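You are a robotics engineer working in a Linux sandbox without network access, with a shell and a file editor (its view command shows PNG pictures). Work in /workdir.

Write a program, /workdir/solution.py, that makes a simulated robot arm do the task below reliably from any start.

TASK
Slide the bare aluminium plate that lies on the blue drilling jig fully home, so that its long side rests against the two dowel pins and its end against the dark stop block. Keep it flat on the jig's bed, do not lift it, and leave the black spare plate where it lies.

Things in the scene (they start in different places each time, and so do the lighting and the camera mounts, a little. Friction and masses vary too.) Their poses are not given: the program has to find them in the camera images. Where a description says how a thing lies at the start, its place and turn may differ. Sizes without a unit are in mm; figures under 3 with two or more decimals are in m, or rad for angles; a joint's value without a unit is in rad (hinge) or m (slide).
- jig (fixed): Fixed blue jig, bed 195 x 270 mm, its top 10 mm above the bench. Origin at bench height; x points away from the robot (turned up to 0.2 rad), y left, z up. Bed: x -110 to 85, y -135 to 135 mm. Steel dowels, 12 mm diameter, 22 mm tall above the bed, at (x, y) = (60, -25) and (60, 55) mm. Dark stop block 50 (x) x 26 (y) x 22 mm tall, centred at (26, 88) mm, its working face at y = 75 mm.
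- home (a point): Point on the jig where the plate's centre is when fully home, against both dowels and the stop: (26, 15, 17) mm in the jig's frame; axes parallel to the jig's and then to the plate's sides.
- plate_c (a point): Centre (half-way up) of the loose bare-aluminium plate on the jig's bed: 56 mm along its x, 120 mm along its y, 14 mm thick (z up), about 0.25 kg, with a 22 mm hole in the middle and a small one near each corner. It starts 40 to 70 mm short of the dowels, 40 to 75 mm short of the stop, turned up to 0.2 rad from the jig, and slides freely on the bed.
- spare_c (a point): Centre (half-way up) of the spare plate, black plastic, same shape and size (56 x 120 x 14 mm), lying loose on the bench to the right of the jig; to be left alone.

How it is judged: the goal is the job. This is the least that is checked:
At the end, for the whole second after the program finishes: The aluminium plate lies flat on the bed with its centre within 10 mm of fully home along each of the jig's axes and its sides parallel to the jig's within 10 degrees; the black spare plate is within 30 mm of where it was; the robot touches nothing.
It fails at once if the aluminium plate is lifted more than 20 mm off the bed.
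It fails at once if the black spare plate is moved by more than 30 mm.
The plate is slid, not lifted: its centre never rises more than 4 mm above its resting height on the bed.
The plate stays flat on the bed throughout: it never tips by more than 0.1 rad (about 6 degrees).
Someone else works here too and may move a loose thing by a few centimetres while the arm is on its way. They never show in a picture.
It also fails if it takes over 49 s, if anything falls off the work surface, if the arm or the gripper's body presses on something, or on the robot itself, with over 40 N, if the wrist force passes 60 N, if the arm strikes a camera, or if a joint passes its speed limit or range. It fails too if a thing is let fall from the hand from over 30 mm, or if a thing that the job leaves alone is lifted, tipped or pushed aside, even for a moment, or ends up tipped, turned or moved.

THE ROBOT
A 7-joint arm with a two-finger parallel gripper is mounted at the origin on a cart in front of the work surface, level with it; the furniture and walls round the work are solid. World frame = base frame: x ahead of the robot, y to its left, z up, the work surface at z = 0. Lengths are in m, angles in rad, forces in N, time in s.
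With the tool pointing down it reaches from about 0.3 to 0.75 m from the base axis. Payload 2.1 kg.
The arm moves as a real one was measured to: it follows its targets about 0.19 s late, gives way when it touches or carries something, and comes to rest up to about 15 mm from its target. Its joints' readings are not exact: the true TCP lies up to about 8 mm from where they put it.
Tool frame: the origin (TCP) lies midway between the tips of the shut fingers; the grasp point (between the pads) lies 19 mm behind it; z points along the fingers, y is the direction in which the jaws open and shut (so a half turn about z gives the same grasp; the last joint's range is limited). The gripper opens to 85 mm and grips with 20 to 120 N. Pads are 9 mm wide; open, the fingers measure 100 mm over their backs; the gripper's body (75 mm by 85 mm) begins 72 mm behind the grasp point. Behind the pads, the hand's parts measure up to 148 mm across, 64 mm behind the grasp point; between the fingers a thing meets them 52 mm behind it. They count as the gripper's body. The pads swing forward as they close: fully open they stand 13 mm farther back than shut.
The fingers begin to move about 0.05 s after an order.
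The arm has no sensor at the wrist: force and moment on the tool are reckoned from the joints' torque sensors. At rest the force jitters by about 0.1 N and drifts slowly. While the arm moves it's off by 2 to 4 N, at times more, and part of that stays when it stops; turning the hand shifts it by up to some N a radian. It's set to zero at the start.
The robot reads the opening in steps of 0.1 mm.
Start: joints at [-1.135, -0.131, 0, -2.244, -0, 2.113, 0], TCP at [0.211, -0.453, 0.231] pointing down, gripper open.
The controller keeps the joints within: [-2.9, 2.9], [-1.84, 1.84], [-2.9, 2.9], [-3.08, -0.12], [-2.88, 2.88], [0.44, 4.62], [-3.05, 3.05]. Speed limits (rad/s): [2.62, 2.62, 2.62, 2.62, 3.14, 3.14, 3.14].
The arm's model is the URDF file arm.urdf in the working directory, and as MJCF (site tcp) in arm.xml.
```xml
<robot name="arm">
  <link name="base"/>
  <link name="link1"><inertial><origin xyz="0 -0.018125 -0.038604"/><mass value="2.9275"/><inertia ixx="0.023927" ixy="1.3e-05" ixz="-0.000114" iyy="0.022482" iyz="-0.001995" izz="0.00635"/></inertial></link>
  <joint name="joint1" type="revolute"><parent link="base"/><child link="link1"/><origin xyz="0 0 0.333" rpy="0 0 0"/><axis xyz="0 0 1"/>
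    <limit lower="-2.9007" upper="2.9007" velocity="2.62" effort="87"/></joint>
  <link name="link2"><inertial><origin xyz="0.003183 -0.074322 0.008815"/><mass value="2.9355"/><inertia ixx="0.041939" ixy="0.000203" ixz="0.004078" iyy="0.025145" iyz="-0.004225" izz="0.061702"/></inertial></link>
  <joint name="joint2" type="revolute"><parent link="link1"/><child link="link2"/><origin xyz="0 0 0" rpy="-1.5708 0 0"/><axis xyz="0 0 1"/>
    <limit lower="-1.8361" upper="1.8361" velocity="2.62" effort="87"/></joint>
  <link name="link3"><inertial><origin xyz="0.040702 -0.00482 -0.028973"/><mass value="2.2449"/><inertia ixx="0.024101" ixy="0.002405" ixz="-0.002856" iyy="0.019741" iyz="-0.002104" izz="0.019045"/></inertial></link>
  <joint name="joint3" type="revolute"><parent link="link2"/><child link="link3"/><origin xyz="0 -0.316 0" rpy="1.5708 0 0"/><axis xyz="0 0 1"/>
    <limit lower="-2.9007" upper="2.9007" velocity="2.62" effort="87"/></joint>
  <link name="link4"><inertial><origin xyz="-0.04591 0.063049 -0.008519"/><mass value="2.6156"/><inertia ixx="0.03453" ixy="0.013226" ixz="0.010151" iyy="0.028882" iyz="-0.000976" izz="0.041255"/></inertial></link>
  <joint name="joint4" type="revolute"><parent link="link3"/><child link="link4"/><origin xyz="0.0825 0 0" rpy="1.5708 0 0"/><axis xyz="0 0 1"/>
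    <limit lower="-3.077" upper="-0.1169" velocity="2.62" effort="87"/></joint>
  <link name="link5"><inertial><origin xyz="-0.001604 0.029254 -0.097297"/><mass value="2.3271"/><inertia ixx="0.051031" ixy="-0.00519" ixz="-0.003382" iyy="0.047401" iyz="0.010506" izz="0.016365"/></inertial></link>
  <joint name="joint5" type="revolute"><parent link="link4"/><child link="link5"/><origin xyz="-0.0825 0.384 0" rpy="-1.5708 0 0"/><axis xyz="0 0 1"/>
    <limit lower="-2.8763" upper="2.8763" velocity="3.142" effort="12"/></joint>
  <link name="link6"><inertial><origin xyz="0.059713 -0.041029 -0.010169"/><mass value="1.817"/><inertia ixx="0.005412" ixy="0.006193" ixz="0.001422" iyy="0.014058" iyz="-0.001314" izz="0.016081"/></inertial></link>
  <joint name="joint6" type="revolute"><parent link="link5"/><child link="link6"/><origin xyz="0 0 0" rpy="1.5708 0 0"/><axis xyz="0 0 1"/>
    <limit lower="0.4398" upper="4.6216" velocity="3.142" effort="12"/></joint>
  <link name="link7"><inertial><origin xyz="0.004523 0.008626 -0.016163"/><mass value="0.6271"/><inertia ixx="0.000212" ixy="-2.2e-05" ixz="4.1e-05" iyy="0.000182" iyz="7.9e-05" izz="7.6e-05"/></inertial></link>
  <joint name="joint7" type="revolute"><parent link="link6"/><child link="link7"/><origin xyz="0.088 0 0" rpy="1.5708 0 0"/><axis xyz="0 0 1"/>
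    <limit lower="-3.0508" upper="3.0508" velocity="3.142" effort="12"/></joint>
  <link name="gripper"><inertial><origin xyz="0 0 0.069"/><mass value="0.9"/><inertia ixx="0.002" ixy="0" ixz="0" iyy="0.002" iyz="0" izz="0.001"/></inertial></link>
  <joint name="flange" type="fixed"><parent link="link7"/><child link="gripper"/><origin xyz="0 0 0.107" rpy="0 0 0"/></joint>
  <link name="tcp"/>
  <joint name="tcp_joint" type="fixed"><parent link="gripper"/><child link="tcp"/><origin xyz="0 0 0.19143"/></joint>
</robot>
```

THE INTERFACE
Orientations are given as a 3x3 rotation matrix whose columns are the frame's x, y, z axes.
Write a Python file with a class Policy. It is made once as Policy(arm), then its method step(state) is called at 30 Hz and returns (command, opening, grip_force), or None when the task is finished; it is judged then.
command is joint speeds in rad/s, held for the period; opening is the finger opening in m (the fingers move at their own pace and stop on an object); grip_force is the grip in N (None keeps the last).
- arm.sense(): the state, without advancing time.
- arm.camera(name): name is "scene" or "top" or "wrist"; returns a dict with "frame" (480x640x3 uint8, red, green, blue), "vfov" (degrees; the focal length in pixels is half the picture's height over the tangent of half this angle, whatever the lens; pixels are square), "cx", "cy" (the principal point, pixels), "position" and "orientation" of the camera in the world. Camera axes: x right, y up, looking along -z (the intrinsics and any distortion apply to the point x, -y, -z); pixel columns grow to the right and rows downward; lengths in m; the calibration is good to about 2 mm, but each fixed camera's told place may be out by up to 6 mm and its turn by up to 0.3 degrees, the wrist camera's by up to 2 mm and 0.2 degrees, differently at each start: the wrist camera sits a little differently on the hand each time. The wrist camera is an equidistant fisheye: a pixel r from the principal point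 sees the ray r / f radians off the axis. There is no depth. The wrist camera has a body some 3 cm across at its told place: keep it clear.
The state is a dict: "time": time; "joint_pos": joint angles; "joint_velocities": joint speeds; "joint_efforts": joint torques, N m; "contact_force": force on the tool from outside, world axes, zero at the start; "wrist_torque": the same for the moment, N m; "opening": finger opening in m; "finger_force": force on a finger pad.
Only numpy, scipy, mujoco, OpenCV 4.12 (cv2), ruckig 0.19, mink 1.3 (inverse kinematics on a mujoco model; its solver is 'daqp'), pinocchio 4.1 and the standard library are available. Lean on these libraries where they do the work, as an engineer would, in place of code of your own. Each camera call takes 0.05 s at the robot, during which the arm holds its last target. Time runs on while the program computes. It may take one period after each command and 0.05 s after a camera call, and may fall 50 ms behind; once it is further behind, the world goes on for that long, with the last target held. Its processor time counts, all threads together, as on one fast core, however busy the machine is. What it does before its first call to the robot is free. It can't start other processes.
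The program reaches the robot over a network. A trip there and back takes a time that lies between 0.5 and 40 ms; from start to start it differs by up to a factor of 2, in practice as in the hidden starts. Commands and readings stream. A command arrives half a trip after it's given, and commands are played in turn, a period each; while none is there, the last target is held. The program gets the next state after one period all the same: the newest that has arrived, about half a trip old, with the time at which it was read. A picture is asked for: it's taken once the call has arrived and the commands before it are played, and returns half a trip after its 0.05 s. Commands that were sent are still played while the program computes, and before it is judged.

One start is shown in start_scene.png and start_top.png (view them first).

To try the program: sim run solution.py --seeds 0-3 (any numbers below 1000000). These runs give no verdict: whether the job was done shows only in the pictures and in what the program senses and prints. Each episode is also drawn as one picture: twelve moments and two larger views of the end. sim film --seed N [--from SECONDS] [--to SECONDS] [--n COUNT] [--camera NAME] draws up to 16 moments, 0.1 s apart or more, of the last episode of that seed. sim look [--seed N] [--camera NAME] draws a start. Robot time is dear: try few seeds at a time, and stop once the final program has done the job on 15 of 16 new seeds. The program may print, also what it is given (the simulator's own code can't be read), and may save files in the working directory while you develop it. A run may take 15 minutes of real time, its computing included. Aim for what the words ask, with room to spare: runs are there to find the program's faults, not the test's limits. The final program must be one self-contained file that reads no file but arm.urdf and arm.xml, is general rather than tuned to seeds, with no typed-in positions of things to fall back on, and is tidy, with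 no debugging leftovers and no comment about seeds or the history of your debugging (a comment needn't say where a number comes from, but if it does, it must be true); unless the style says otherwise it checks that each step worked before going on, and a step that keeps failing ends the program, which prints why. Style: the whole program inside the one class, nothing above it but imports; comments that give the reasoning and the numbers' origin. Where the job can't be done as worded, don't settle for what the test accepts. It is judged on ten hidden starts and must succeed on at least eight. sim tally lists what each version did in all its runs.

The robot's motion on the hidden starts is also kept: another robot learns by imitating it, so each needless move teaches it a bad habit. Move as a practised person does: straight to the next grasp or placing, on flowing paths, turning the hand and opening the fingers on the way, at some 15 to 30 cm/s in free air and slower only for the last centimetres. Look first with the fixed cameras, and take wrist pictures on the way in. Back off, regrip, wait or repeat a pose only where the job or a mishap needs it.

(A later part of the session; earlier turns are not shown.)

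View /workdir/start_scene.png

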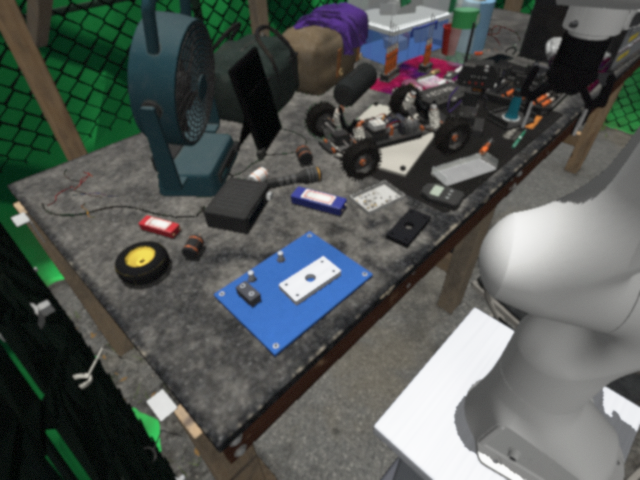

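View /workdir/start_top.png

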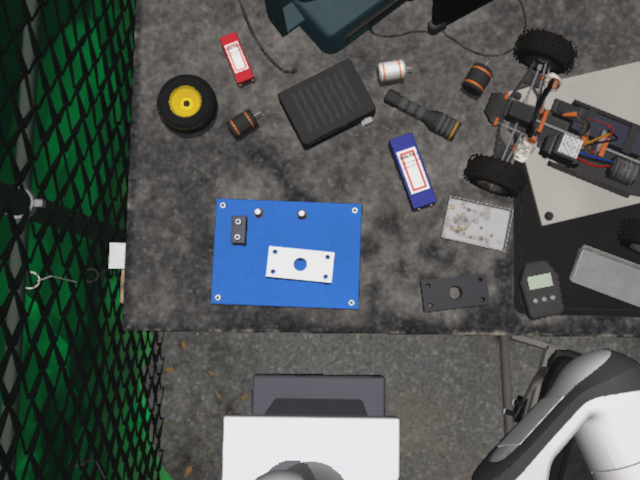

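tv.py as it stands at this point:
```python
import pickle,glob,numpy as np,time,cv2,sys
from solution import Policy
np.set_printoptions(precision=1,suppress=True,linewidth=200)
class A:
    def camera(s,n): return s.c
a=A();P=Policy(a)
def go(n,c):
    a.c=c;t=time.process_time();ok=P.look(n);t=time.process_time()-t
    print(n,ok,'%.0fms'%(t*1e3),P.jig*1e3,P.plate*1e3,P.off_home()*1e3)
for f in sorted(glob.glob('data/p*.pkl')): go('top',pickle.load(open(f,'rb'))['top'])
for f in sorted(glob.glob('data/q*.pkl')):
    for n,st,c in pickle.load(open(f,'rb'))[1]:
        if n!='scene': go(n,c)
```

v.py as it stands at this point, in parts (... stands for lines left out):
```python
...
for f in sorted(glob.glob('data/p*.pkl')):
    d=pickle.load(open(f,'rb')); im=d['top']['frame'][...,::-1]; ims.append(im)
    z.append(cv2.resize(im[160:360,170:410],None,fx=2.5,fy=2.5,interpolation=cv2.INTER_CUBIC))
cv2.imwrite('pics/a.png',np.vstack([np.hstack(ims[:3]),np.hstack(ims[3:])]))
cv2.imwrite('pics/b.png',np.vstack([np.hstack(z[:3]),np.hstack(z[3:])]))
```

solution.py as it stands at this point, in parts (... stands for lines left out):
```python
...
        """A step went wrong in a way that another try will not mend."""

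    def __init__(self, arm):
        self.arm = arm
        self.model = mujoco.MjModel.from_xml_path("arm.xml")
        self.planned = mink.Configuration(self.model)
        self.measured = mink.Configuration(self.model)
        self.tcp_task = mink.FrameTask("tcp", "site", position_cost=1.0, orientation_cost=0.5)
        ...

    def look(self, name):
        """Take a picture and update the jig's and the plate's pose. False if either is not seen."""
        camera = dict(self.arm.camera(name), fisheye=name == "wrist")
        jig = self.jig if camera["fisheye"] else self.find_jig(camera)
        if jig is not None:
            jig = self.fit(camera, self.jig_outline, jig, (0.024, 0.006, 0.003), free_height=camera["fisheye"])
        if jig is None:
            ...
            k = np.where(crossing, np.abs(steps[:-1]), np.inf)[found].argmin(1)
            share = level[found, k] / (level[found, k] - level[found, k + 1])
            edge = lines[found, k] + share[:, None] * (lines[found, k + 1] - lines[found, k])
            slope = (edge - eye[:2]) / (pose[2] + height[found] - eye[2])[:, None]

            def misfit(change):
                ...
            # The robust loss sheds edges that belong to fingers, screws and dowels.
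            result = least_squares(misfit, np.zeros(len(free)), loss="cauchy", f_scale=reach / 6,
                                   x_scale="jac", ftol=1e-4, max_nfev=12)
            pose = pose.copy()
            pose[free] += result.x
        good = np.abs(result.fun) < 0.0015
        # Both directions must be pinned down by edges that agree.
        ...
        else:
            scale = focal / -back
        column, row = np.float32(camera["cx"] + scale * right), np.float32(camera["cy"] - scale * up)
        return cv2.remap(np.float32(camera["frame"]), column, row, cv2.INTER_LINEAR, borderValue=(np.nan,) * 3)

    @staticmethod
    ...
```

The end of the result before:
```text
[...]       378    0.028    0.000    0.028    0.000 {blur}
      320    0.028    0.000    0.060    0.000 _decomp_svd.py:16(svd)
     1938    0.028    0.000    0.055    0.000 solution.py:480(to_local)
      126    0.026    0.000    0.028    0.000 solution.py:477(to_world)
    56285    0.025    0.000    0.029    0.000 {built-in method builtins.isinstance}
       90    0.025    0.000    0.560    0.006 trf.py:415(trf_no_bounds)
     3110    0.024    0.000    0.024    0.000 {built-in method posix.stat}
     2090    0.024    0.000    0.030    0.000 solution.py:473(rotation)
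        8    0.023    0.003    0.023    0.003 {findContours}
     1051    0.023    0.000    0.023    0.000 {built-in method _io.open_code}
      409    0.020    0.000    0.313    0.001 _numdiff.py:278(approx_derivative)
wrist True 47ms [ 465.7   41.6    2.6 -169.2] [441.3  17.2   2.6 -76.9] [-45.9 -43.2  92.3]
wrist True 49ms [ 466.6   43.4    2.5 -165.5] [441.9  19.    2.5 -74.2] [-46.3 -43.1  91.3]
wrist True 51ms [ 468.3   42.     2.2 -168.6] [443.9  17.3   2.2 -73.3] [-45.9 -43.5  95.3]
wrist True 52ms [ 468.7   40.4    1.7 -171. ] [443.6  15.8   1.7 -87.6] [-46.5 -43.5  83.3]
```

```bash
cd /workdir; python - <<'E'
s=open('solution.py').read()
s=s.replace('''        camera = dict(self.arm.camera(name), fisheye=name == "wrist")
''','''        camera = dict(self.arm.camera(name), fisheye=name == "wrist")
        camera["frame"] = np.float32(camera["frame"])
''').replace('cv2.remap(np.float32(camera["frame"]),','cv2.remap(camera["frame"],')
a=s.index('            slope = (edge - eye'); b=s.index('            pose = pose.copy()\n            pose[free]')
s=s[:a]+'''
            # How far each edge lies from its wall, and how that changes with x, y, z and yaw.
            outward = normal[found] @ self.rotation(pose[3]).T
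            misfit = np.sum((self.to_local(pose, edge) - point[found]) * normal[found], 1)
            ray = (edge - eye[:2]) / (pose[2] + height[found] - eye[2])[:, None]
            swing = (edge - pose[:2]) @ self.rotation(np.pi / 2)
            slope = np.c_[-outward, np.sum(ray * outward, 1), np.sum(swing * outward, 1)][:, free]
            # The robust loss sheds edges that belong to fingers, screws and dowels.
            result = least_squares(lambda change: misfit + slope @ change, np.zeros(len(free)), lambda _: slope,
                                   loss="cauchy", f_scale=reach / 6, x_scale="jac", ftol=1e-4, max_nfev=15)
'''+s[b:]
s=s.replace('''        self.arm = arm
''','''        self.arm = arm
        cv2.setNumThreads(1)  # the time of all threads counts
''')
open('solution.py','w').write(s)
E
python tv.py | tail -12
cat > tail.py <<'E'


import pickle, time as _t
Base=Policy
class Spy:
    def __init__(s,arm): s.arm=arm
    def camera(s,n): s.c=s.arm.camera(n); return s.c
class Policy(Base):
    def __init__(s,arm):
        super().__init__(Spy(arm)); s.log=[]; s.pics=[]; np.set_printoptions(precision=1,suppress=True,linewidth=200)
    def look(s,n):
        t=_t.process_time(); ok=super().look(n); t=_t.process_time()-t
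        s.pics.append((n,s.state,s.arm.c))
        print('%.2f'%s.time,n,ok,'%.0fms'%(t*1e3),'tcp',s.pose*1e3,'jig',s.jig*1e3,'plate',s.plate*1e3,'off',s.off_home()*1e3,s.force)
        return ok
    def step(s,st):
        r=super().step(st)
        R=s.measured.get_transform_frame_to_world('tcp','site').rotation().as_matrix()
        s.log.append(dict(st=st,pose=s.pose,ref=np.r_[s.across.position[:2],s.upward.position,s.across.position[2]],tilt=R[:2,2],target=s.target.copy(),trim=s.trim.copy(),cmd=None if r is None else r[0],speed=s.speed,ph=getattr(getattr(s.script.gi_yieldfrom,'gi_code',None),'co_name','')))
        if r is None:
            f='data/r%d.pkl'%(_t.time()*1e3); pickle.dump((s.log,s.pics),open(f,'wb')); print(f)
        return r
E
cat > show.py <<'E'
import pickle,sys,numpy as np,cv2
np.set_printoptions(precision=1,suppress=True,linewidth=200,floatmode='fixed')
log,pics=pickle.load(open(sys.argv[1],'rb'))
f=lambda a:' '.join('%6.1f'%x for x in a)
for l in log[::int(sys.argv[2]) if len(sys.argv)>2 else 3]:
    s=l['st'];print('%5.2f %-6s'%(s['time'],l['ph']),f(l['pose']*1e3),'| e',f((l['pose']-l['ref'])*1e3),'| tilt',f(l['tilt']*1e3),'| F',f(s['contact_force']),'| %.1f %.0f v%.0f'%(s['opening']*1e3,s['finger_force'],l['speed']*1e3))
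im=[c['frame'][...,::-1] for n,s,c in pics][:9]
while len(im)%3: im.append(im[0]*0)
cv2.imwrite('pics/a.png',np.vstack([np.hstack(im[i:i+3]) for i in range(0,len(im),3)]))
E
cat solution.py tail.py > dev.py; sim run dev.py --seeds 0; python show.py $(ls data/r*|tail -1)
```

View /workdir/pics/a.png

```text
top True 133ms [490.2  44.9   0.  180.3] [464.7  -6.    0.  152.3] [-60.2 -60.5 -28. ]
wrist True 32ms [494.3  33.6   2.5 205.3] [469.  -17.    2.5 164.2] [-61.1 -59.4 -41.2]
wrist True 31ms [494.3  33.6   2.4 206.4] [469.  -17.1   2.4 166.1] [-61.1 -59.5 -40.3]
wrist True 31ms [495.   35.9   1.9 210.7] [469.  -15.7   1.9 165.9] [-62.2 -60.  -44.8]
wrist True 32ms [496.5  34.2   1.3 207.6] [470.9 -17.9   1.3 169.7] [-61.8 -60.7 -37.9]
wrist True 29ms [497.1  32.4   1.1 204.8] [471.2 -19.7   1.1 163.9] [-61.9 -60.7 -40.8]
top True 52ms [ 467.7   46.2    0.  -197.3] [ 443.4   22.4    0.  -105.5] [-45.2 -43.1  91.8]
wrist True 35ms [ 465.6   41.6    2.6 -169.6] [441.3  17.6   2.6 -75.3] [-45.8 -42.7  94.3]
wrist True 30ms [ 465.7   41.6    2.6 -169.2] [441.3  17.3   2.6 -77. ] [-45.9 -43.1  92.2]
wrist True 33ms [ 466.6   43.4    2.5 -165.5] [441.9  19.    2.5 -74.2] [-46.3 -43.1  91.3]
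wrist True 33ms [ 468.3   42.     2.2 -168.6] [443.9  17.3   2.2 -73.2] [-45.9 -43.5  95.4]
wrist True 31ms [ 468.7   40.4    1.7 -171. ] [443.6  15.8   1.7 -87.6] [-46.5 -43.5  83.4]
seed 0: ran (17.52 s)
  peaks (forces smoothed over 0.04 s; joint_speed as a share of its limit): {'wrist_N': 14.72, 'joint_speed': 0.33}
  printed:
    0.00 top True 54ms tcp [ 211.4 -453.7  232.1  436. ] jig [ 467.7   46.2    0.  -197.3] plate [ 443.4   22.4    0.  -105.5] off [-45.2 -43.1  91.8] [0. 0. 0.]
    1.95 wrist True 37ms tcp [421.8 -20.8 110.9 -57.2] jig [ 465.1   42.2    2.5 -168.3] plate [440.7  17.7   2.5 -76.2] off [-45.9 -43.2  92.2] [ 3.9 -0.  -0.9]
    2.67 wrist True 25ms tcp [441.1  14.7  59.3 -82.4] jig [ 466.4   43.8    2.9 -165.9] plate [441.8  19.5   2.9 -75.5] off [-46.3 -43.1  90.5] [ 3.8 -1.7 -0.8]
    3.52 wrist True 34ms tcp [443.6  17.6   9.6 -77.2] jig [ 466.6   45.6    3.1 -165.2] plate [442.3  21.    3.1 -75. ] off [-45.9 -43.2  90.2] [-2.1 -3.2  8.8]
    6.00 wrist True 57ms tcp [ 496.1   51.5   13.7 -168.8] jig [ 467.6   44.4    2.8 -165.6] plate [ 494.3   52.7    2.8 -166.2] off [-1.  -2.4 -0.6] [ -3.  -12.1  -1.1]
    6.32 wrist True 54ms tcp [ 496.2   51.6   13.6 -168.7] jig [ 467.7   44.5    2.8 -165.5] plate [ 494.4   52.8    2.8 -165.7] off [-1.  -2.4 -0.2] [ -4.5 -13.7  -0.1]
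    6.40 wrist True 37ms tcp [ 496.2   51.6   13.6 -168.7] jig [ 467.7   44.5    2.8 -165.4] plate [ 494.4   52.8    2.8 -165.4] off [-1.  -2.4  0. ] [ -4.9 -14.2   0.2]
    7.49 wrist True 36ms tcp [ 494.    54.4   99.  -167. ] jig [ 467.8   42.9    2.4 -168.5] plate [ 494.8   51.6    2.4 -168.1] off [-0.9 -1.9  0.4] [ 4.  -2.3 -0.8]
    Try failed: the plate does not seat.
    7.49 wrist True 33ms tcp [ 494.    54.4   99.  -167. ] jig [ 467.8   42.8    2.5 -168.3] plate [ 494.8   51.6    2.5 -168.1] off [-0.9 -1.8  0.2] [ 4.  -2.3 -0.8]
    8.03 wrist True 38ms tcp [ 493.2   52.1   55.6 -163.2] jig [ 467.5   43.6    2.6 -166.7] plate [ 494.4   52.2    2.6 -169.7] off [-0.9 -2.1 -3. ] [ 3.5 -1.4 -0.6]
    8.97 wrist True 52ms tcp [ 496.2   50.6    9.9 -171. ] jig [ 467.4   44.2    2.7 -165.7] plate [ 494.6   53.8    2.7 -167.4] off [-0.8 -1.  -1.7] [-10.2  -1.7  24. ]
    10.09 wrist True 39ms tcp [ 495.7   51.    11.  -169.4] jig [ 467.5   44.3    2.8 -165.9] plate [ 494.2   53.6    2.8 -165.8] off [-1.3 -1.4  0.1] [-2.3 -8.5 -1.5]
    10.18 wrist True 43ms tcp [ 495.8   51.    11.1 -169.2] jig [ 467.6   44.3    2.8 -165.8] plate [ 494.2   53.6    2.8 -165.6] off [-1.3 -1.5  0.2] [-2.7 -8.8 -1.7]
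    10.26 wrist True 40ms tcp [ 495.8   51.    11.  -169.2] jig [ 467.6   44.3    2.8 -165.8] plate [ 494.3   53.6    2.8 -165.6] off [-1.2 -1.5  0.2] [-3.1 -9.  -1.6]
    11.71 wrist True 41ms tcp [ 493.4   50.5   89.  -169.7] jig [ 467.7   43.     2.4 -168. ] plate [ 494.9   51.9    2.4 -169.5] off [-0.7 -1.7 -1.5] [ 3.6 -1.7 -0.9]
    Try failed: the plate does not seat.
    11.71 wrist True 37ms tcp [ 493.4   50.5   89.  -169.7] jig [ 467.7   43.1    2.4 -168. ] plate [ 494.9   51.8    2.4 -169.6] off [-0.6 -1.8 -1.5] [ 3.6 -1.7 -0.9]
    12.28 wrist True 37ms tcp [ 496.6   52.2   56.1 -168.6] jig [ 467.5   43.4    2.6 -167. ] plate [ 494.6   52.2    2.6 -168.8] off [-0.8 -1.9 -1.8] [ 2.1 -0.7 -0.7]
    13.19 wrist True 52ms tcp [ 495.9   51.9   10.  -169.3] jig [ 467.1   44.1    2.7 -165.9] plate [ 494.2   54.     2.7 -168.2] off [-0.8 -0.8 -2.2] [ 0.2  0.6 14.7]
    14.88 wrist True 35ms tcp [ 496.3   52.3   11.  -167.9] jig [ 467.7   44.3    2.9 -165.6] plate [ 494.5   53.7    2.9 -167.4] off [-1.1 -1.3 -1.8] [-2.2 -9.9 -4.5]
    15.00 wrist True 38ms tcp [ 496.3   52.3   11.  -167.9] jig [ 467.7   44.4    2.9 -165.6] plate [ 494.5   53.7    2.9 -167.2] off [-1.1 -1.3 -1.6] [ -2.6 -10.2  -4.6]
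    15.08 wrist True 53ms tcp [ 496.4   52.3   11.1 -167.9] jig [ 467.7   44.4    2.9 -165.6] plate [ 494.6   53.7    2.9 -167.3] off [-1.1 -1.3 -1.7] [ -3.  -10.6  -4.6]
    16.17 wrist True 38ms tcp [ 494.1   53.1   99.4 -168.2] jig [ 467.7   42.9    2.3 -168.3] plate [ 494.8   51.8    2.3 -168.7] off [-0.8 -1.8 -0.4] [ 3.4 -1.3 -0.5]
    Try failed: the plate does not seat.
    Stopped: 3 tries failed, the last because the plate does not seat.
    data/r1799218453076.pkl
seed 0 drawn, picture: /workdir/pics/film_9_0.png
1 run
 0.00 reach   211.4 -453.7  232.1  436.0 | e   -0.0   -0.0    0.0    0.0 | tilt    0.8   -1.7 | F    0.0    0.0    0.0 | 85.4 0 v3
 0.15 reach   211.4 -453.7  232.1  436.1 | e   -1.9   -4.1    3.9    4.8 | tilt    0.8   -1.7 | F   -0.3   -0.1   -0.2 | 79.5 0 v7
 0.25 reach   213.1 -452.0  231.1  436.2 | e   -4.9  -11.9    9.4   15.7 | tilt    1.6    0.5 | F   -1.1   -1.2    0.6 | 76.0 0 v57
 0.35 reach   218.1 -445.6  224.9  426.4 | e   -7.5  -21.0   10.1   23.6 | tilt    1.7   -0.3 | F   -1.5   -2.4    0.8 | 76.0 0 v151
 0.45 reach   226.3 -430.6  214.4  407.2 | e   -9.7  -27.5    6.6   28.9 | tilt    1.2   -0.7 | F   -1.1   -2.0   -0.6 | 76.0 0 v246
 0.55 reach   237.5 -406.7  203.5  381.5 | e  -11.2  -29.6    2.6   32.6 | tilt    0.2    1.0 | F   -0.5   -1.2   -1.0 | 76.0 0 v319
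 0.65 reach   250.5 -376.7  195.2  350.3 | e  -11.3  -26.6    1.1   32.2 | tilt   -0.7    2.9 | F    0.6   -0.2    0.0 | 76.0 0 v347
 0.75 reach   263.2 -345.6  189.6  317.4 | e  -11.9  -22.5    2.5   30.0 | tilt   -4.2    1.0 | F    1.0    0.7   -1.0 | 76.0 0 v330
 0.85 reach   274.8 -316.6  185.4  284.4 | e  -13.4  -20.6    5.2   27.7 | tilt   -6.1   -4.0 | F    1.6    0.0    0.2 | 76.0 0 v304
 0.95 reach   286.7 -290.0  181.1  251.5 | e  -14.7  -21.0    7.8   25.5 | tilt   -2.7   -7.4 | F    1.0   -0.6   -0.2 | 76.0 0 v288
 1.05 reach   298.9 -264.8  175.3  219.1 | e  -15.6  -22.8    8.9   23.9 | tilt    2.1   -7.6 | F    1.2   -0.2   -0.6 | 76.0 0 v290
 1.15 reach   312.0 -239.5  168.0  187.8 | e  -15.7  -24.4    8.5   23.4 | tilt    4.8   -5.5 | F    1.4   -0.9   -0.9 | 76.0 0 v301
 1.25 reach   325.8 -212.8  160.5  157.5 | e  -15.0  -24.8    7.9   23.8 | tilt    5.4   -3.7 | F    1.7   -1.8   -0.1 | 76.0 0 v317
 1.35 reach   340.0 -184.7  153.9  128.1 | e  -14.0  -23.7    8.2   25.1 | tilt    5.2   -3.7 | F    1.3   -1.5   -0.2 | 76.0 0 v327
 1.45 reach   354.8 -156.1  146.5   98.9 | e  -12.4  -22.1    7.7   26.6 | tilt    3.8   -2.8 | F    2.4   -0.7   -0.5 | 76.0 0 v330
 1.55 reach   368.6 -127.7  137.8   69.0 | e  -11.8  -20.8    5.9   27.4 | tilt    2.6   -1.0 | F    2.1   -0.7   -0.7 | 76.0 0 v321
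 1.65 reach   380.8 -100.1  128.9   38.2 | e  -12.7  -20.2    3.9   27.4 | tilt   -0.1    1.7 | F    3.9   -0.1   -1.8 | 76.0 0 v309
 1.75 reach   393.8  -73.7  121.9    6.7 | e  -12.9  -20.7    3.7   26.6 | tilt   -1.9    4.2 | F    3.0   -0.5   -2.1 | 76.0 0 v300
 1.85 reach   407.9  -47.3  116.2  -25.5 | e  -11.4  -20.2    5.0   23.7 | tilt   -1.0    6.6 | F    3.2   -1.7   -0.7 | 76.0 0 v310
 1.95 reach   421.8  -20.8  110.9  -57.2 | e   -7.7  -14.9    6.6   16.1 | tilt    1.1    9.1 | F    3.9   -0.0   -0.9 | 76.0 0 v291
 2.10 reach   437.1   10.5  101.4  -91.0 | e    0.3   -4.2    7.5   -7.3 | tilt    0.6    7.3 | F    3.0   -0.1   -1.6 | 76.0 0 v175
 2.20 reach   441.8   21.3   94.3  -98.8 | e    3.8    0.3    7.3  -17.0 | tilt   -0.9    5.1 | F    3.7   -0.1   -0.7 | 76.0 0 v113
 2.30 reach   442.7   26.0   85.8  -91.4 | e    3.7    4.5    5.6  -11.5 | tilt   -2.3    2.6 | F    2.1    0.5   -0.6 | 76.0 0 v90
 2.40 reach   442.5   25.0   77.2  -84.3 | e    2.6    5.9    3.9   -6.3 | tilt   -3.6    2.6 | F    2.7   -0.4   -1.8 | 76.0 0 v91
 2.50 reach   441.8   20.1   69.4  -85.0 | e    1.1    2.4    3.0   -8.7 | tilt   -3.7    2.1 | F    3.2   -1.7   -1.9 | 76.0 0 v91
 2.60 reach   441.3   15.8   63.0  -85.1 | e    0.6   -1.9    3.5   -9.0 | tilt   -3.1    0.8 | F    3.8   -1.9   -1.1 | 76.0 0 v63
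 2.75 reach   440.5   15.2   54.8  -76.5 | e   -0.7   -3.4    5.8   -0.6 | tilt    0.1   -0.2 | F    3.1   -2.0   -0.9 | 76.0 0 v57
 2.85 reach   439.6   17.2   49.9  -71.2 | e   -2.2   -2.3    7.9    4.3 | tilt    0.3    0.0 | F    2.7   -2.3   -0.7 | 76.0 0 v51
 2.95 reach   440.5   19.4   44.6  -70.0 | e   -1.3   -0.1    9.6    5.4 | tilt    3.3   -1.8 | F    3.8   -1.1    0.3 | 76.0 0 v66
 3.05 reach   441.1   20.7   37.0  -71.7 | e   -0.7    1.2    9.0    3.7 | tilt    5.2   -2.8 | F    4.7   -0.8   -0.8 | 76.0 0 v86
 3.15 reach   440.5   20.8   27.6  -73.9 | e   -1.3    1.3    6.6    1.5 | tilt    3.7   -2.1 | F    3.9   -1.8   -1.3 | 76.0 0 v98
 3.25 reach   439.3   19.7   17.9  -75.6 | e   -2.5    0.2    2.6   -0.1 | tilt    0.0   -0.9 | F    3.5   -1.8   -0.2 | 76.0 0 v92
 3.35 pinch   439.0   18.3   10.4  -78.1 | e   -2.8   -1.1   -3.1   -2.6 | tilt   -2.9   -0.3 | F    2.6   -1.8   -1.0 | 76.0 0 v55
 3.45 pinch   440.3   17.5    7.8  -78.4 | e   -1.5   -1.9   -5.6   -3.0 | tilt   -3.3   -1.9 | F    2.2   -1.7   -1.1 | 65.1 0 v19
 3.60 slide   444.7   18.5   11.1  -74.9 | e    1.9   -1.7   -2.3    3.1 | tilt    5.5   -0.5 | F    1.9   -1.2   -3.6 | 54.3 33 v19
 3.70 slide   444.3   20.5   11.0  -73.1 | e   -4.0   -3.6   -2.5   18.0 | tilt    4.3    1.5 | F    2.6   -1.4   -3.8 | 54.3 33 v27
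 3.80 slide   443.4   23.1   10.2  -80.0 | e  -15.2   -8.3   -3.3   35.2 | tilt   -6.8    0.9 | F   -1.1   -4.0    1.8 | 54.3 35 v24
 3.90 slide   449.4   27.9   10.7 -107.5 | e  -20.2  -11.4   -2.7   34.0 | tilt  -16.6   -1.4 | F    1.6   -2.8   -3.8 | 54.3 33 v132
 4.00 slide   463.4   37.5   11.2 -142.2 | e  -14.2   -7.4   -2.3   18.3 | tilt  -14.4   -2.1 | F    2.4   -1.1   -3.4 | 54.3 33 v196
 4.10 slide   478.4   48.1   11.5 -169.1 | e   -1.7    1.6   -1.9   -4.4 | tilt   -6.7   -1.1 | F    4.5   -0.8   -3.8 | 54.3 33 v157
 4.20 slide   485.5   52.9   10.7 -176.7 | e    6.0    6.5   -2.7  -11.6 | tilt   -5.6   -1.8 | F    3.5   -0.9   -4.2 | 54.3 33 v28
 4.30 slide   485.2   52.2   10.6 -173.1 | e    5.6    4.7   -2.9   -7.8 | tilt   -6.4   -1.1 | F    4.7   -0.0   -1.9 | 54.3 34 v15
 4.40 slide   484.0   50.1   10.6 -167.6 | e    1.3    1.4   -2.8   -1.9 | tilt   -6.7   -0.0 | F    2.8   -1.2   -4.0 | 54.3 33 v25
 4.50 slide   484.3   47.8   10.7 -166.8 | e   -1.9   -2.2   -2.8   -0.8 | tilt   -6.6    0.1 | F    3.7   -1.8   -4.1 | 54.3 33 v21
 4.60 slide   485.6   46.7   11.4 -168.0 | e   -4.0   -4.6   -2.1   -1.7 | tilt   -4.4   -0.7 | F    3.2   -2.2   -4.2 | 54.3 33 v26
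 4.70 slide   489.0   48.2   13.2 -168.7 | e   -4.2   -4.3   -0.2   -2.0 | tilt    1.3   -0.6 | F    2.8   -2.0   -3.8 | 54.3 33 v57
 4.80 slide   493.7   51.9   15.3 -167.4 | e   -2.9   -1.9    1.9   -0.5 | tilt    7.9    0.5 | F   -1.5  -13.0   -2.3 | 54.3 33 v10
 4.90 slide   494.4   51.5   15.0 -168.0 | e   -4.5   -3.4    1.6   -0.8 | tilt    0.5   -2.1 | F    0.7   -4.8   -3.7 | 54.3 33 v14
 5.00 slide   495.8   51.2   14.2 -168.5 | e   -3.3   -3.9    0.8   -1.1 | tilt   -4.1   -3.4 | F    0.3   -5.5   -3.6 | 54.3 33 v17
 5.10 slide   496.0   51.2   13.6 -169.4 | e   -3.1   -3.9    0.2   -2.0 | tilt   -5.7   -2.9 | F   -0.4   -6.2   -2.4 | 54.3 33 v3
 5.20 slide   496.0   51.2   13.7 -169.3 | e   -3.1   -3.9    0.2   -1.9 | tilt   -5.5   -2.2 | F   -0.9   -7.1   -3.4 | 54.3 33 v2
 5.30 slide   496.1   51.3   13.7 -169.2 | e   -3.0   -3.8    0.3   -1.8 | tilt   -5.4   -2.0 | F   -1.0   -7.7   -3.2 | 54.3 33 v1
 5.40 slide   496.1   51.3   13.7 -169.1 | e   -3.0   -3.8    0.3   -1.7 | tilt   -5.3   -2.1 | F   -1.3   -8.3   -3.0 | 54.3 33 v1
 5.50 slide   496.1   51.3   13.7 -169.0 | e   -3.0   -3.8    0.3   -1.6 | tilt   -5.2   -2.3 | F   -1.5   -9.0   -2.7 | 54.3 33 v3
 5.60 slide   496.1   51.4   13.7 -169.0 | e   -3.0   -3.7    0.2   -1.6 | tilt   -5.2   -2.4 | F   -1.8   -9.7   -2.5 | 54.3 33 v2
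 5.70 slide   496.1   51.4   13.7 -169.0 | e   -3.0   -3.7    0.2   -1.6 | tilt   -5.1   -2.4 | F   -2.0  -10.3   -2.2 | 54.3 33 v2
 5.80 slide   496.1   51.4   13.7 -168.9 | e   -3.0   -3.7    0.2   -1.6 | tilt   -5.0   -2.3 | F   -2.3  -10.8   -1.9 | 54.3 33 v2
 5.90 slide   496.1   51.5   13.7 -168.9 | e   -3.0   -3.6    0.2   -1.5 | tilt   -4.9   -2.2 | F   -2.5  -11.5   -1.6 | 54.3 33 v2
 6.00 slide   496.1   51.5   13.7 -168.8 | e   -3.0   -3.6    0.2   -1.5 | tilt   -4.8   -2.2 | F   -3.0  -12.1   -1.1 | 54.3 33 v1
 6.15 slide   496.1   51.5   13.7 -168.7 | e   -3.0   -3.6    0.2   -1.3 | tilt   -4.7   -2.3 | F   -3.6  -12.7   -0.7 | 54.3 34 v4
 6.25 slide   496.2   51.6   13.7 -168.8 | e   -2.9   -3.5    0.2   -1.4 | tilt   -4.5   -2.7 | F   -4.1  -13.3   -0.5 | 54.3 34 v2
 6.40 let_go  496.2   51.6   13.6 -168.7 | e    0.0    0.0    0.0    0.0 | tilt   -4.5   -2.3 | F   -4.9  -14.2    0.2 | 54.3 34 v3
 6.56 let_go  497.5   52.9   13.7 -168.7 | e    1.3    1.4    0.1   -0.1 | tilt   -0.6    0.1 | F    2.8   -2.7   -1.6 | 60.3 0 v102
 6.66 let_go  500.0   56.8   14.8 -164.6 | e    3.8    5.2    0.5    4.1 | tilt    7.3    2.8 | F    2.9   -0.7   -0.4 | 74.9 0 v10
 6.76 let_go  500.0   55.3   14.7 -167.0 | e    3.8    3.7   -4.1    1.7 | tilt    7.1    2.0 | F    2.7   -0.6   -0.8 | 76.0 0 v37
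 6.86 let_go  498.5   50.7   15.8 -174.6 | e    2.3   -0.9  -13.5   -5.9 | tilt    0.2    0.2 | F    2.9   -0.9   -2.3 | 76.0 0 v66
 6.96 let_go  496.5   46.2   22.9 -173.4 | e    0.3   -5.4  -22.1   -4.8 | tilt   -7.8   -3.2 | F    2.6   -2.2   -2.1 | 76.0 0 v118
 7.06 let_go  495.9   45.0   38.2 -169.2 | e   -0.3   -6.6  -23.9   -0.6 | tilt  -10.7   -5.3 | F    2.9   -2.2   -2.0 | 76.0 0 v190
 7.16 let_go  495.4   47.3   59.0 -166.8 | e   -0.9   -4.3  -17.9    1.8 | tilt   -9.4   -5.2 | F    3.8   -1.7   -0.1 | 76.0 0 v220
 7.26 let_go  494.3   50.2   79.5 -166.7 | e   -1.9   -1.4   -6.7    1.9 | tilt   -6.4   -3.8 | F    4.2   -1.6   -0.9 | 76.0 0 v184
 7.36 let_go  493.6   53.2   93.8 -166.7 | e   -2.6    1.6    4.2    2.0 | tilt   -1.9   -1.3 | F    3.3   -2.1    0.1 | 76.0 0 v105
 7.46 let_go  494.1   54.6   99.1 -166.6 | e   -2.1    3.0    9.1    2.1 | tilt    2.4    1.0 | F    4.2   -2.5   -0.1 | 76.0 0 v7
 7.66 reach   491.5   51.0   93.5 -172.8 | e   -3.2   -0.6    8.7   -4.7 | tilt   -9.0   -0.9 | F    4.9   -1.6   -1.2 | 76.0 0 v46
 7.76 reach   491.9   49.5   89.5 -175.1 | e   -2.9   -2.1   13.3   -7.0 | tilt   -8.8   -2.3 | F    4.7   -1.3   -0.0 | 76.0 0 v67
 7.86 reach   495.4   49.8   80.3 -170.2 | e    0.6   -1.8   13.4   -2.1 | tilt    6.0   -2.1 | F    5.1   -2.0    0.9 | 76.0 0 v130
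 7.96 reach   494.9   51.3   65.7 -164.9 | e    0.2   -0.4    8.3    3.1 | tilt    9.1   -0.0 | F    3.2   -2.2   -0.5 | 76.0 0 v158
 8.11 reach   491.2   52.5   44.8 -163.1 | e   -3.2    0.3   -1.6    6.4 | tilt   -2.5   -0.4 | F    4.4   -1.0   -1.1 | 76.0 0 v115
 8.21 reach   489.8   52.1   36.4 -164.6 | e   -4.6   -0.0   -5.2    5.1 | tilt   -7.6   -1.6 | F    3.3   -1.9   -0.9 | 76.0 0 v52
 8.31 reach   490.7   52.0   33.8 -166.9 | e   -3.7   -0.2   -1.5    2.8 | tilt   -5.5   -1.5 | F    2.6   -2.0    0.0 | 76.0 0 v20
 8.41 reach   493.3   52.3   33.5 -169.2 | e   -1.2    0.1    5.2    0.5 | tilt   -0.1   -0.2 | F    2.7   -2.2    0.4 | 76.0 0 v30
 8.51 reach   495.7   52.6   31.9 -170.6 | e    1.3    0.4   10.7   -0.9 | tilt    5.0    1.8 | F    3.7   -1.6    0.5 | 76.0 0 v35
 8.61 reach   496.6   52.5   27.0 -170.7 | e    2.1    0.3   11.7   -1.0 | tilt    6.9    3.3 | F    3.6   -2.2    0.1 | 76.0 0 v71
 8.71 reach   495.8   52.0   18.9 -170.4 | e    1.4   -0.2    5.7   -0.7 | tilt    5.3    2.7 | F    3.4   -1.9   -0.2 | 76.0 0 v88
 8.81 pinch   494.2   51.4   11.4 -169.9 | e   -0.2   -0.8   -1.7   -0.2 | tilt    1.1    0.2 | F    3.8   -1.8   -1.1 | 76.0 0 v65
 8.91 pinch   492.5   51.1    7.6 -169.8 | e   -1.9   -1.1   -5.5   -0.1 | tilt   -4.3   -2.8 | F    6.9   -6.1   11.8 | 65.2 8 v85
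 9.06 slide   495.7   50.8   11.3 -171.1 | e    0.3   -1.7   -1.8   -1.5 | tilt    0.9   -3.1 | F    2.2   -3.0   -3.9 | 54.3 33 v6
 9.16 slide   495.4   50.9   10.7 -170.9 | e   -3.3   -2.4   -2.4   -1.5 | tilt   -0.2   -3.7 | F    2.7   -3.3   -2.8 | 54.3 33 v15
 9.26 slide   495.2   50.9   10.5 -171.1 | e   -5.3   -2.9   -2.6   -1.7 | tilt   -5.1   -3.9 | F    1.0   -4.5    1.5 | 54.3 36 v3
 9.36 slide   495.3   50.9   10.8 -170.9 | e   -5.3   -3.0   -2.3   -1.6 | tilt  -13.6   -3.4 | F    0.2   -4.6    2.0 | 54.3 37 v2
 9.46 slide   495.5   50.9   10.9 -170.6 | e   -5.2   -3.0   -2.2   -1.2 | tilt  -15.2   -2.6 | F   -1.1   -5.3    1.1 | 54.3 37 v3
 9.56 slide   495.5   50.9   10.9 -170.6 | e   -5.1   -3.0   -2.2   -1.3 | tilt  -15.1   -2.6 | F   -1.2   -5.9    0.5 | 54.3 37 v3
 9.66 slide   495.5   50.9   10.9 -170.5 | e   -5.1   -2.9   -2.2   -1.2 | tilt  -14.9   -3.0 | F   -1.2   -6.5   -0.1 | 54.3 36 v1
 9.76 slide   495.5   50.9   11.0 -170.4 | e   -5.1   -2.9   -2.2   -1.1 | tilt  -14.8   -3.2 | F   -1.0   -7.0   -0.7 | 54.3 36 v1
 9.86 slide   495.5   51.0   11.0 -170.2 | e   -5.1   -2.9   -2.1   -0.9 | tilt  -14.7   -3.2 | F   -1.0   -7.4   -1.3 | 54.3 35 v2
 9.96 slide   495.6   51.0   11.0 -170.1 | e   -5.0   -2.9   -2.1   -0.8 | tilt  -14.5   -3.1 | F   -1.0   -8.0   -1.7 | 54.3 35 v1
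10.06 slide   495.7   51.0   11.0 -169.6 | e   -4.9   -2.9   -2.1   -0.3 | tilt  -14.1   -3.0 | F   -1.9   -8.3   -1.7 | 54.3 35 v2
10.26 let_go  495.8   51.0   11.0 -169.2 | e    0.0    0.0    0.0    0.0 | tilt  -13.6   -3.0 | F   -3.1   -9.0   -1.6 | 54.3 35 v2
10.41 let_go  497.8   51.5   11.4 -169.8 | e    2.0    0.5    0.4   -0.6 | tilt   -6.6   -2.1 | F    2.3   -2.7   -1.0 | 60.3 1 v104
10.51 let_go  501.5   53.0   12.3 -168.6 | e    5.7    2.0    0.6    0.6 | tilt    7.8   -0.4 | F    3.8   -1.0   -0.5 | 74.9 0 v6
10.61 let_go  500.2   51.9   11.6 -170.0 | e    4.4    0.9   -4.7   -0.8 | tilt    5.6   -1.4 | F    3.9   -1.3   -0.6 | 76.0 0 v29
10.71 let_go  497.5   49.7   12.3 -173.5 | e    1.7   -1.3  -14.5   -4.3 | tilt   -0.0   -2.3 | F    3.9   -1.8   -1.1 | 76.0 0 v50
10.81 let_go  494.6   48.4   19.5 -171.3 | e   -1.2   -2.6  -23.1   -2.2 | tilt   -7.2   -2.1 | F    3.3   -1.9   -1.5 | 76.0 0 v119
10.91 let_go  493.7   48.5   35.5 -166.7 | e   -2.2   -2.5  -24.7    2.5 | tilt  -10.2   -1.8 | F    4.1   -1.6   -2.0 | 76.0 0 v199
11.01 let_go  493.4   49.6   57.2 -165.3 | e   -2.4   -1.4  -18.3    3.9 | tilt   -8.9   -1.7 | F    4.0   -2.0   -2.0 | 76.0 0 v227
11.11 let_go  493.0   50.8   78.7 -166.3 | e   -2.8   -0.2   -6.7    2.9 | tilt   -5.5   -1.7 | F    2.7   -2.5   -0.8 | 76.0 0 v194
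11.21 let_go  493.2   51.5   94.1 -168.0 | e   -2.6    0.5    4.6    1.2 | tilt   -0.3   -0.5 | F    3.1   -1.8   -0.1 | 76.0 0 v108
11.31 let_go  493.8   51.5   99.9 -169.1 | e   -2.0    0.5    9.9    0.1 | tilt    4.3    1.5 | F    2.3   -2.0   -0.3 | 76.0 0 v13
11.41 let_go  493.1   50.7   98.2 -170.6 | e   -2.8   -0.3    8.2   -1.4 | tilt    0.8    1.3 | F    2.6   -1.9   -1.0 | 76.0 0 v37
11.51 let_go  491.6   49.9   94.2 -171.4 | e   -4.2   -1.1    4.2   -2.2 | tilt   -5.9   -0.4 | F    2.8   -1.8   -1.5 | 76.0 0 v40
11.61 let_go  492.1   49.9   90.8 -171.0 | e   -3.7   -1.1    0.8   -1.8 | tilt   -5.7   -1.5 | F    3.0   -1.5   -0.9 | 76.0 0 v29
11.71 reach   493.4   50.5   89.0 -169.7 | e   -2.4   -0.5   -1.0   -0.6 | tilt   -2.2   -1.7 | F    3.6   -1.7   -0.9 | 76.0 0 v16
11.91 reach   495.2   51.5   89.7 -168.4 | e    0.3   -0.3    7.1    1.1 | tilt    1.6   -0.5 | F    4.2   -1.9   -0.9 | 76.0 0 v12
12.01 reach   497.4   51.8   88.4 -168.4 | e    2.5   -0.1   13.8    1.2 | tilt    8.1   -0.4 | F    3.9   -2.3   -0.1 | 76.0 0 v57
12.11 reach   499.8   52.5   80.0 -169.3 | e    4.9    0.7   13.6    0.3 | tilt   15.3    1.8 | F    4.3   -1.5    1.0 | 76.0 0 v120
12.21 reach   498.7   52.7   66.1 -168.9 | e    3.8    0.8    7.8    0.7 | tilt   11.9    2.7 | F    3.8   -1.5   -0.7 | 76.0 0 v155
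12.36 reach   494.4   51.4   45.2 -168.5 | e   -0.2   -0.8   -2.2    0.3 | tilt   -2.7   -0.7 | F    3.1   -1.1   -0.2 | 76.0 0 v115
12.46 reach   492.8   50.8   36.7 -168.6 | e   -1.8   -1.4   -4.4    0.2 | tilt   -8.2   -2.9 | F    3.1   -1.6   -1.6 | 76.0 0 v55
12.56 reach   493.5   50.8   33.2 -168.7 | e   -1.1   -1.4   -1.0    0.1 | tilt   -6.0   -2.8 | F    3.9   -1.3   -0.7 | 76.0 0 v25
12.66 reach   494.8   51.0   31.3 -168.9 | e    0.2   -1.2    4.1   -0.2 | tilt   -1.6   -1.1 | F    4.3   -1.5   -0.3 | 76.0 0 v24
12.76 reach   495.7   51.6   28.5 -168.9 | e    1.1   -0.6    8.3   -0.1 | tilt    1.6    1.1 | F    4.2   -1.1    0.2 | 76.0 0 v41
12.86 reach   495.9   52.8   23.2 -168.4 | e    1.3    0.6    8.5    0.4 | tilt    3.0    2.5 | F    4.5   -1.8    0.2 | 76.0 0 v67
12.96 reach   495.4   53.5   16.0 -167.9 | e    0.8    1.3    2.8    0.9 | tilt    2.5    2.0 | F    4.3   -2.5   -0.4 | 76.0 0 v71
13.06 pinch   494.2   53.3   10.4 -167.9 | e   -0.4    1.1   -2.7    0.9 | tilt   -0.2   -0.1 | F    4.9   -2.1   -0.7 | 74.7 0 v45
13.16 pinch   494.4   52.3    8.9 -168.7 | e   -0.2    0.1   -4.3    0.1 | tilt    0.0   -2.4 | F    5.8   -1.8    3.7 | 60.1 1 v76
13.31 slide   495.7   51.8   10.6 -169.5 | e   -0.8   -1.4   -2.5   -1.3 | tilt    2.2   -2.6 | F    3.7   -2.3   -3.5 | 54.3 33 v4
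13.41 slide   495.4   51.7   10.4 -169.6 | e   -4.1   -2.9   -2.8   -2.3 | tilt    1.4   -2.9 | F    3.0   -3.0    1.3 | 54.3 34 v1
13.51 slide   495.4   51.7   10.5 -170.4 | e   -4.9   -3.3   -2.6   -3.3 | tilt   -4.2   -3.3 | F    2.2   -3.5    1.2 | 54.3 35 v4
13.61 slide   495.6   51.8   10.7 -171.2 | e   -4.8   -3.2   -2.4   -4.1 | tilt  -10.8   -3.0 | F    1.9   -3.5    0.1 | 54.3 35 v8
13.71 slide   495.8   52.0   10.8 -169.7 | e   -4.5   -3.0   -2.4   -2.7 | tilt  -10.6   -2.6 | F    2.1   -5.0   -0.8 | 54.3 35 v3
13.81 slide   495.9   52.1   10.8 -168.6 | e   -4.5   -3.0   -2.3   -1.5 | tilt  -10.4   -2.6 | F    2.5   -5.3   -2.0 | 54.3 34 v1
13.91 slide   495.9   52.1   10.8 -168.6 | e   -4.5   -3.0   -2.3   -1.5 | tilt  -10.3   -2.8 | F    2.5   -5.7   -2.4 | 54.3 34 v2
14.01 slide   495.9   52.1   10.8 -168.5 | e   -4.5   -2.9   -2.3   -1.4 | tilt  -10.1   -2.9 | F    2.0   -6.0   -2.7 | 54.3 34 v2
14.11 slide   495.9   52.1   10.9 -168.5 | e   -4.4   -2.9   -2.3   -1.4 | tilt  -10.0   -3.0 | F    1.5   -6.5   -2.8 | 54.3 34 v2
14.21 slide   496.0   52.2   10.9 -168.3 | e   -4.4   -2.9   -2.3   -1.3 | tilt   -9.8   -3.0 | F    1.0   -7.0   -3.1 | 54.3 34 v4
14.31 slide   496.1   52.2   10.9 -168.3 | e   -4.3   -2.9   -2.2   -1.2 | tilt   -9.7   -2.9 | F    0.5   -7.4   -3.4 | 54.3 34 v3
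14.41 slide   496.1   52.2   10.9 -168.2 | e   -4.3   -2.8   -2.2   -1.1 | tilt   -9.6   -2.9 | F   -0.0   -7.8   -3.5 | 54.3 34 v2
14.51 slide   496.1   52.2   10.9 -168.1 | e   -4.2   -2.8   -2.2   -1.1 | tilt   -9.5   -2.9 | F   -0.5   -8.3   -3.7 | 54.3 34 v1
14.61 slide   496.2   52.3   11.0 -168.0 | e   -4.2   -2.8   -2.2   -0.9 | tilt   -9.3   -2.9 | F   -1.0   -8.8   -4.0 | 54.3 33 v2
14.71 slide   496.2   52.3   11.0 -168.0 | e   -4.1   -2.8   -2.1   -0.9 | tilt   -9.2   -2.9 | F   -1.4   -9.2   -4.2 | 54.3 33 v1
14.81 slide   496.3   52.3   11.0 -167.9 | e   -4.1   -2.8   -2.1   -0.9 | tilt   -9.1   -2.9 | F   -1.8   -9.6   -4.4 | 54.3 33 v1
14.97 slide   496.3   52.3   11.0 -167.9 | e   -4.0   -2.7   -2.1   -0.8 | tilt   -8.9   -2.8 | F   -2.6  -10.3   -4.6 | 54.3 33 v4
15.17 let_go  496.4   52.3   11.1 -167.8 | e    0.0    0.0   -0.0    0.0 | tilt   -8.8   -2.9 | F   -3.2  -10.6   -4.8 | 54.3 33 v2
15.27 let_go  500.6   54.3   12.5 -167.1 | e    4.2    2.0    1.4    0.7 | tilt    5.4    0.5 | F    4.0   -1.9    0.4 | 65.2 0 v67
15.37 let_go  501.2   55.0   12.7 -166.1 | e    4.8    2.7    0.1    1.8 | tilt    7.8    0.8 | F    3.5   -2.2   -0.8 | 75.9 0 v10
15.47 let_go  500.1   53.0   12.2 -169.2 | e    3.7    0.7   -7.0   -1.4 | tilt    5.6   -0.4 | F    3.3   -2.2   -1.5 | 76.0 0 v36
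15.57 let_go  497.3   50.2   14.3 -172.3 | e    1.0   -2.2  -17.3   -4.5 | tilt   -2.7   -1.7 | F    3.8   -3.0   -2.4 | 76.0 0 v64
15.67 let_go  495.2   48.5   23.9 -168.5 | e   -1.1   -3.8  -24.6   -0.6 | tilt   -9.2   -3.1 | F    4.6   -2.1   -3.3 | 76.0 0 v142
15.77 let_go  494.8   49.1   41.8 -165.7 | e   -1.5   -3.2  -24.0    2.2 | tilt  -10.7   -3.8 | F    3.9   -1.6   -2.3 | 76.0 0 v210
15.87 let_go  494.3   50.8   63.8 -165.4 | e   -2.0   -1.5  -15.7    2.5 | tilt   -8.8   -3.6 | F    2.9   -0.9   -0.4 | 76.0 0 v222
15.97 let_go  493.7   52.2   83.8 -166.4 | e   -2.7   -0.1   -3.7    1.4 | tilt   -5.3   -2.8 | F    3.9   -0.8    0.2 | 76.0 0 v170
16.07 let_go  493.6   53.2   96.3 -167.2 | e   -2.8    0.9    6.4    0.6 | tilt   -0.1   -0.4 | F    3.3   -1.3    0.6 | 76.0 0 v80
16.17         494.1   53.1   99.4 -168.2 | e   -2.2    0.8    9.4   -0.3 | tilt    2.9    1.5 | F    3.4   -1.3   -0.5 | 76.0 0 v19
```

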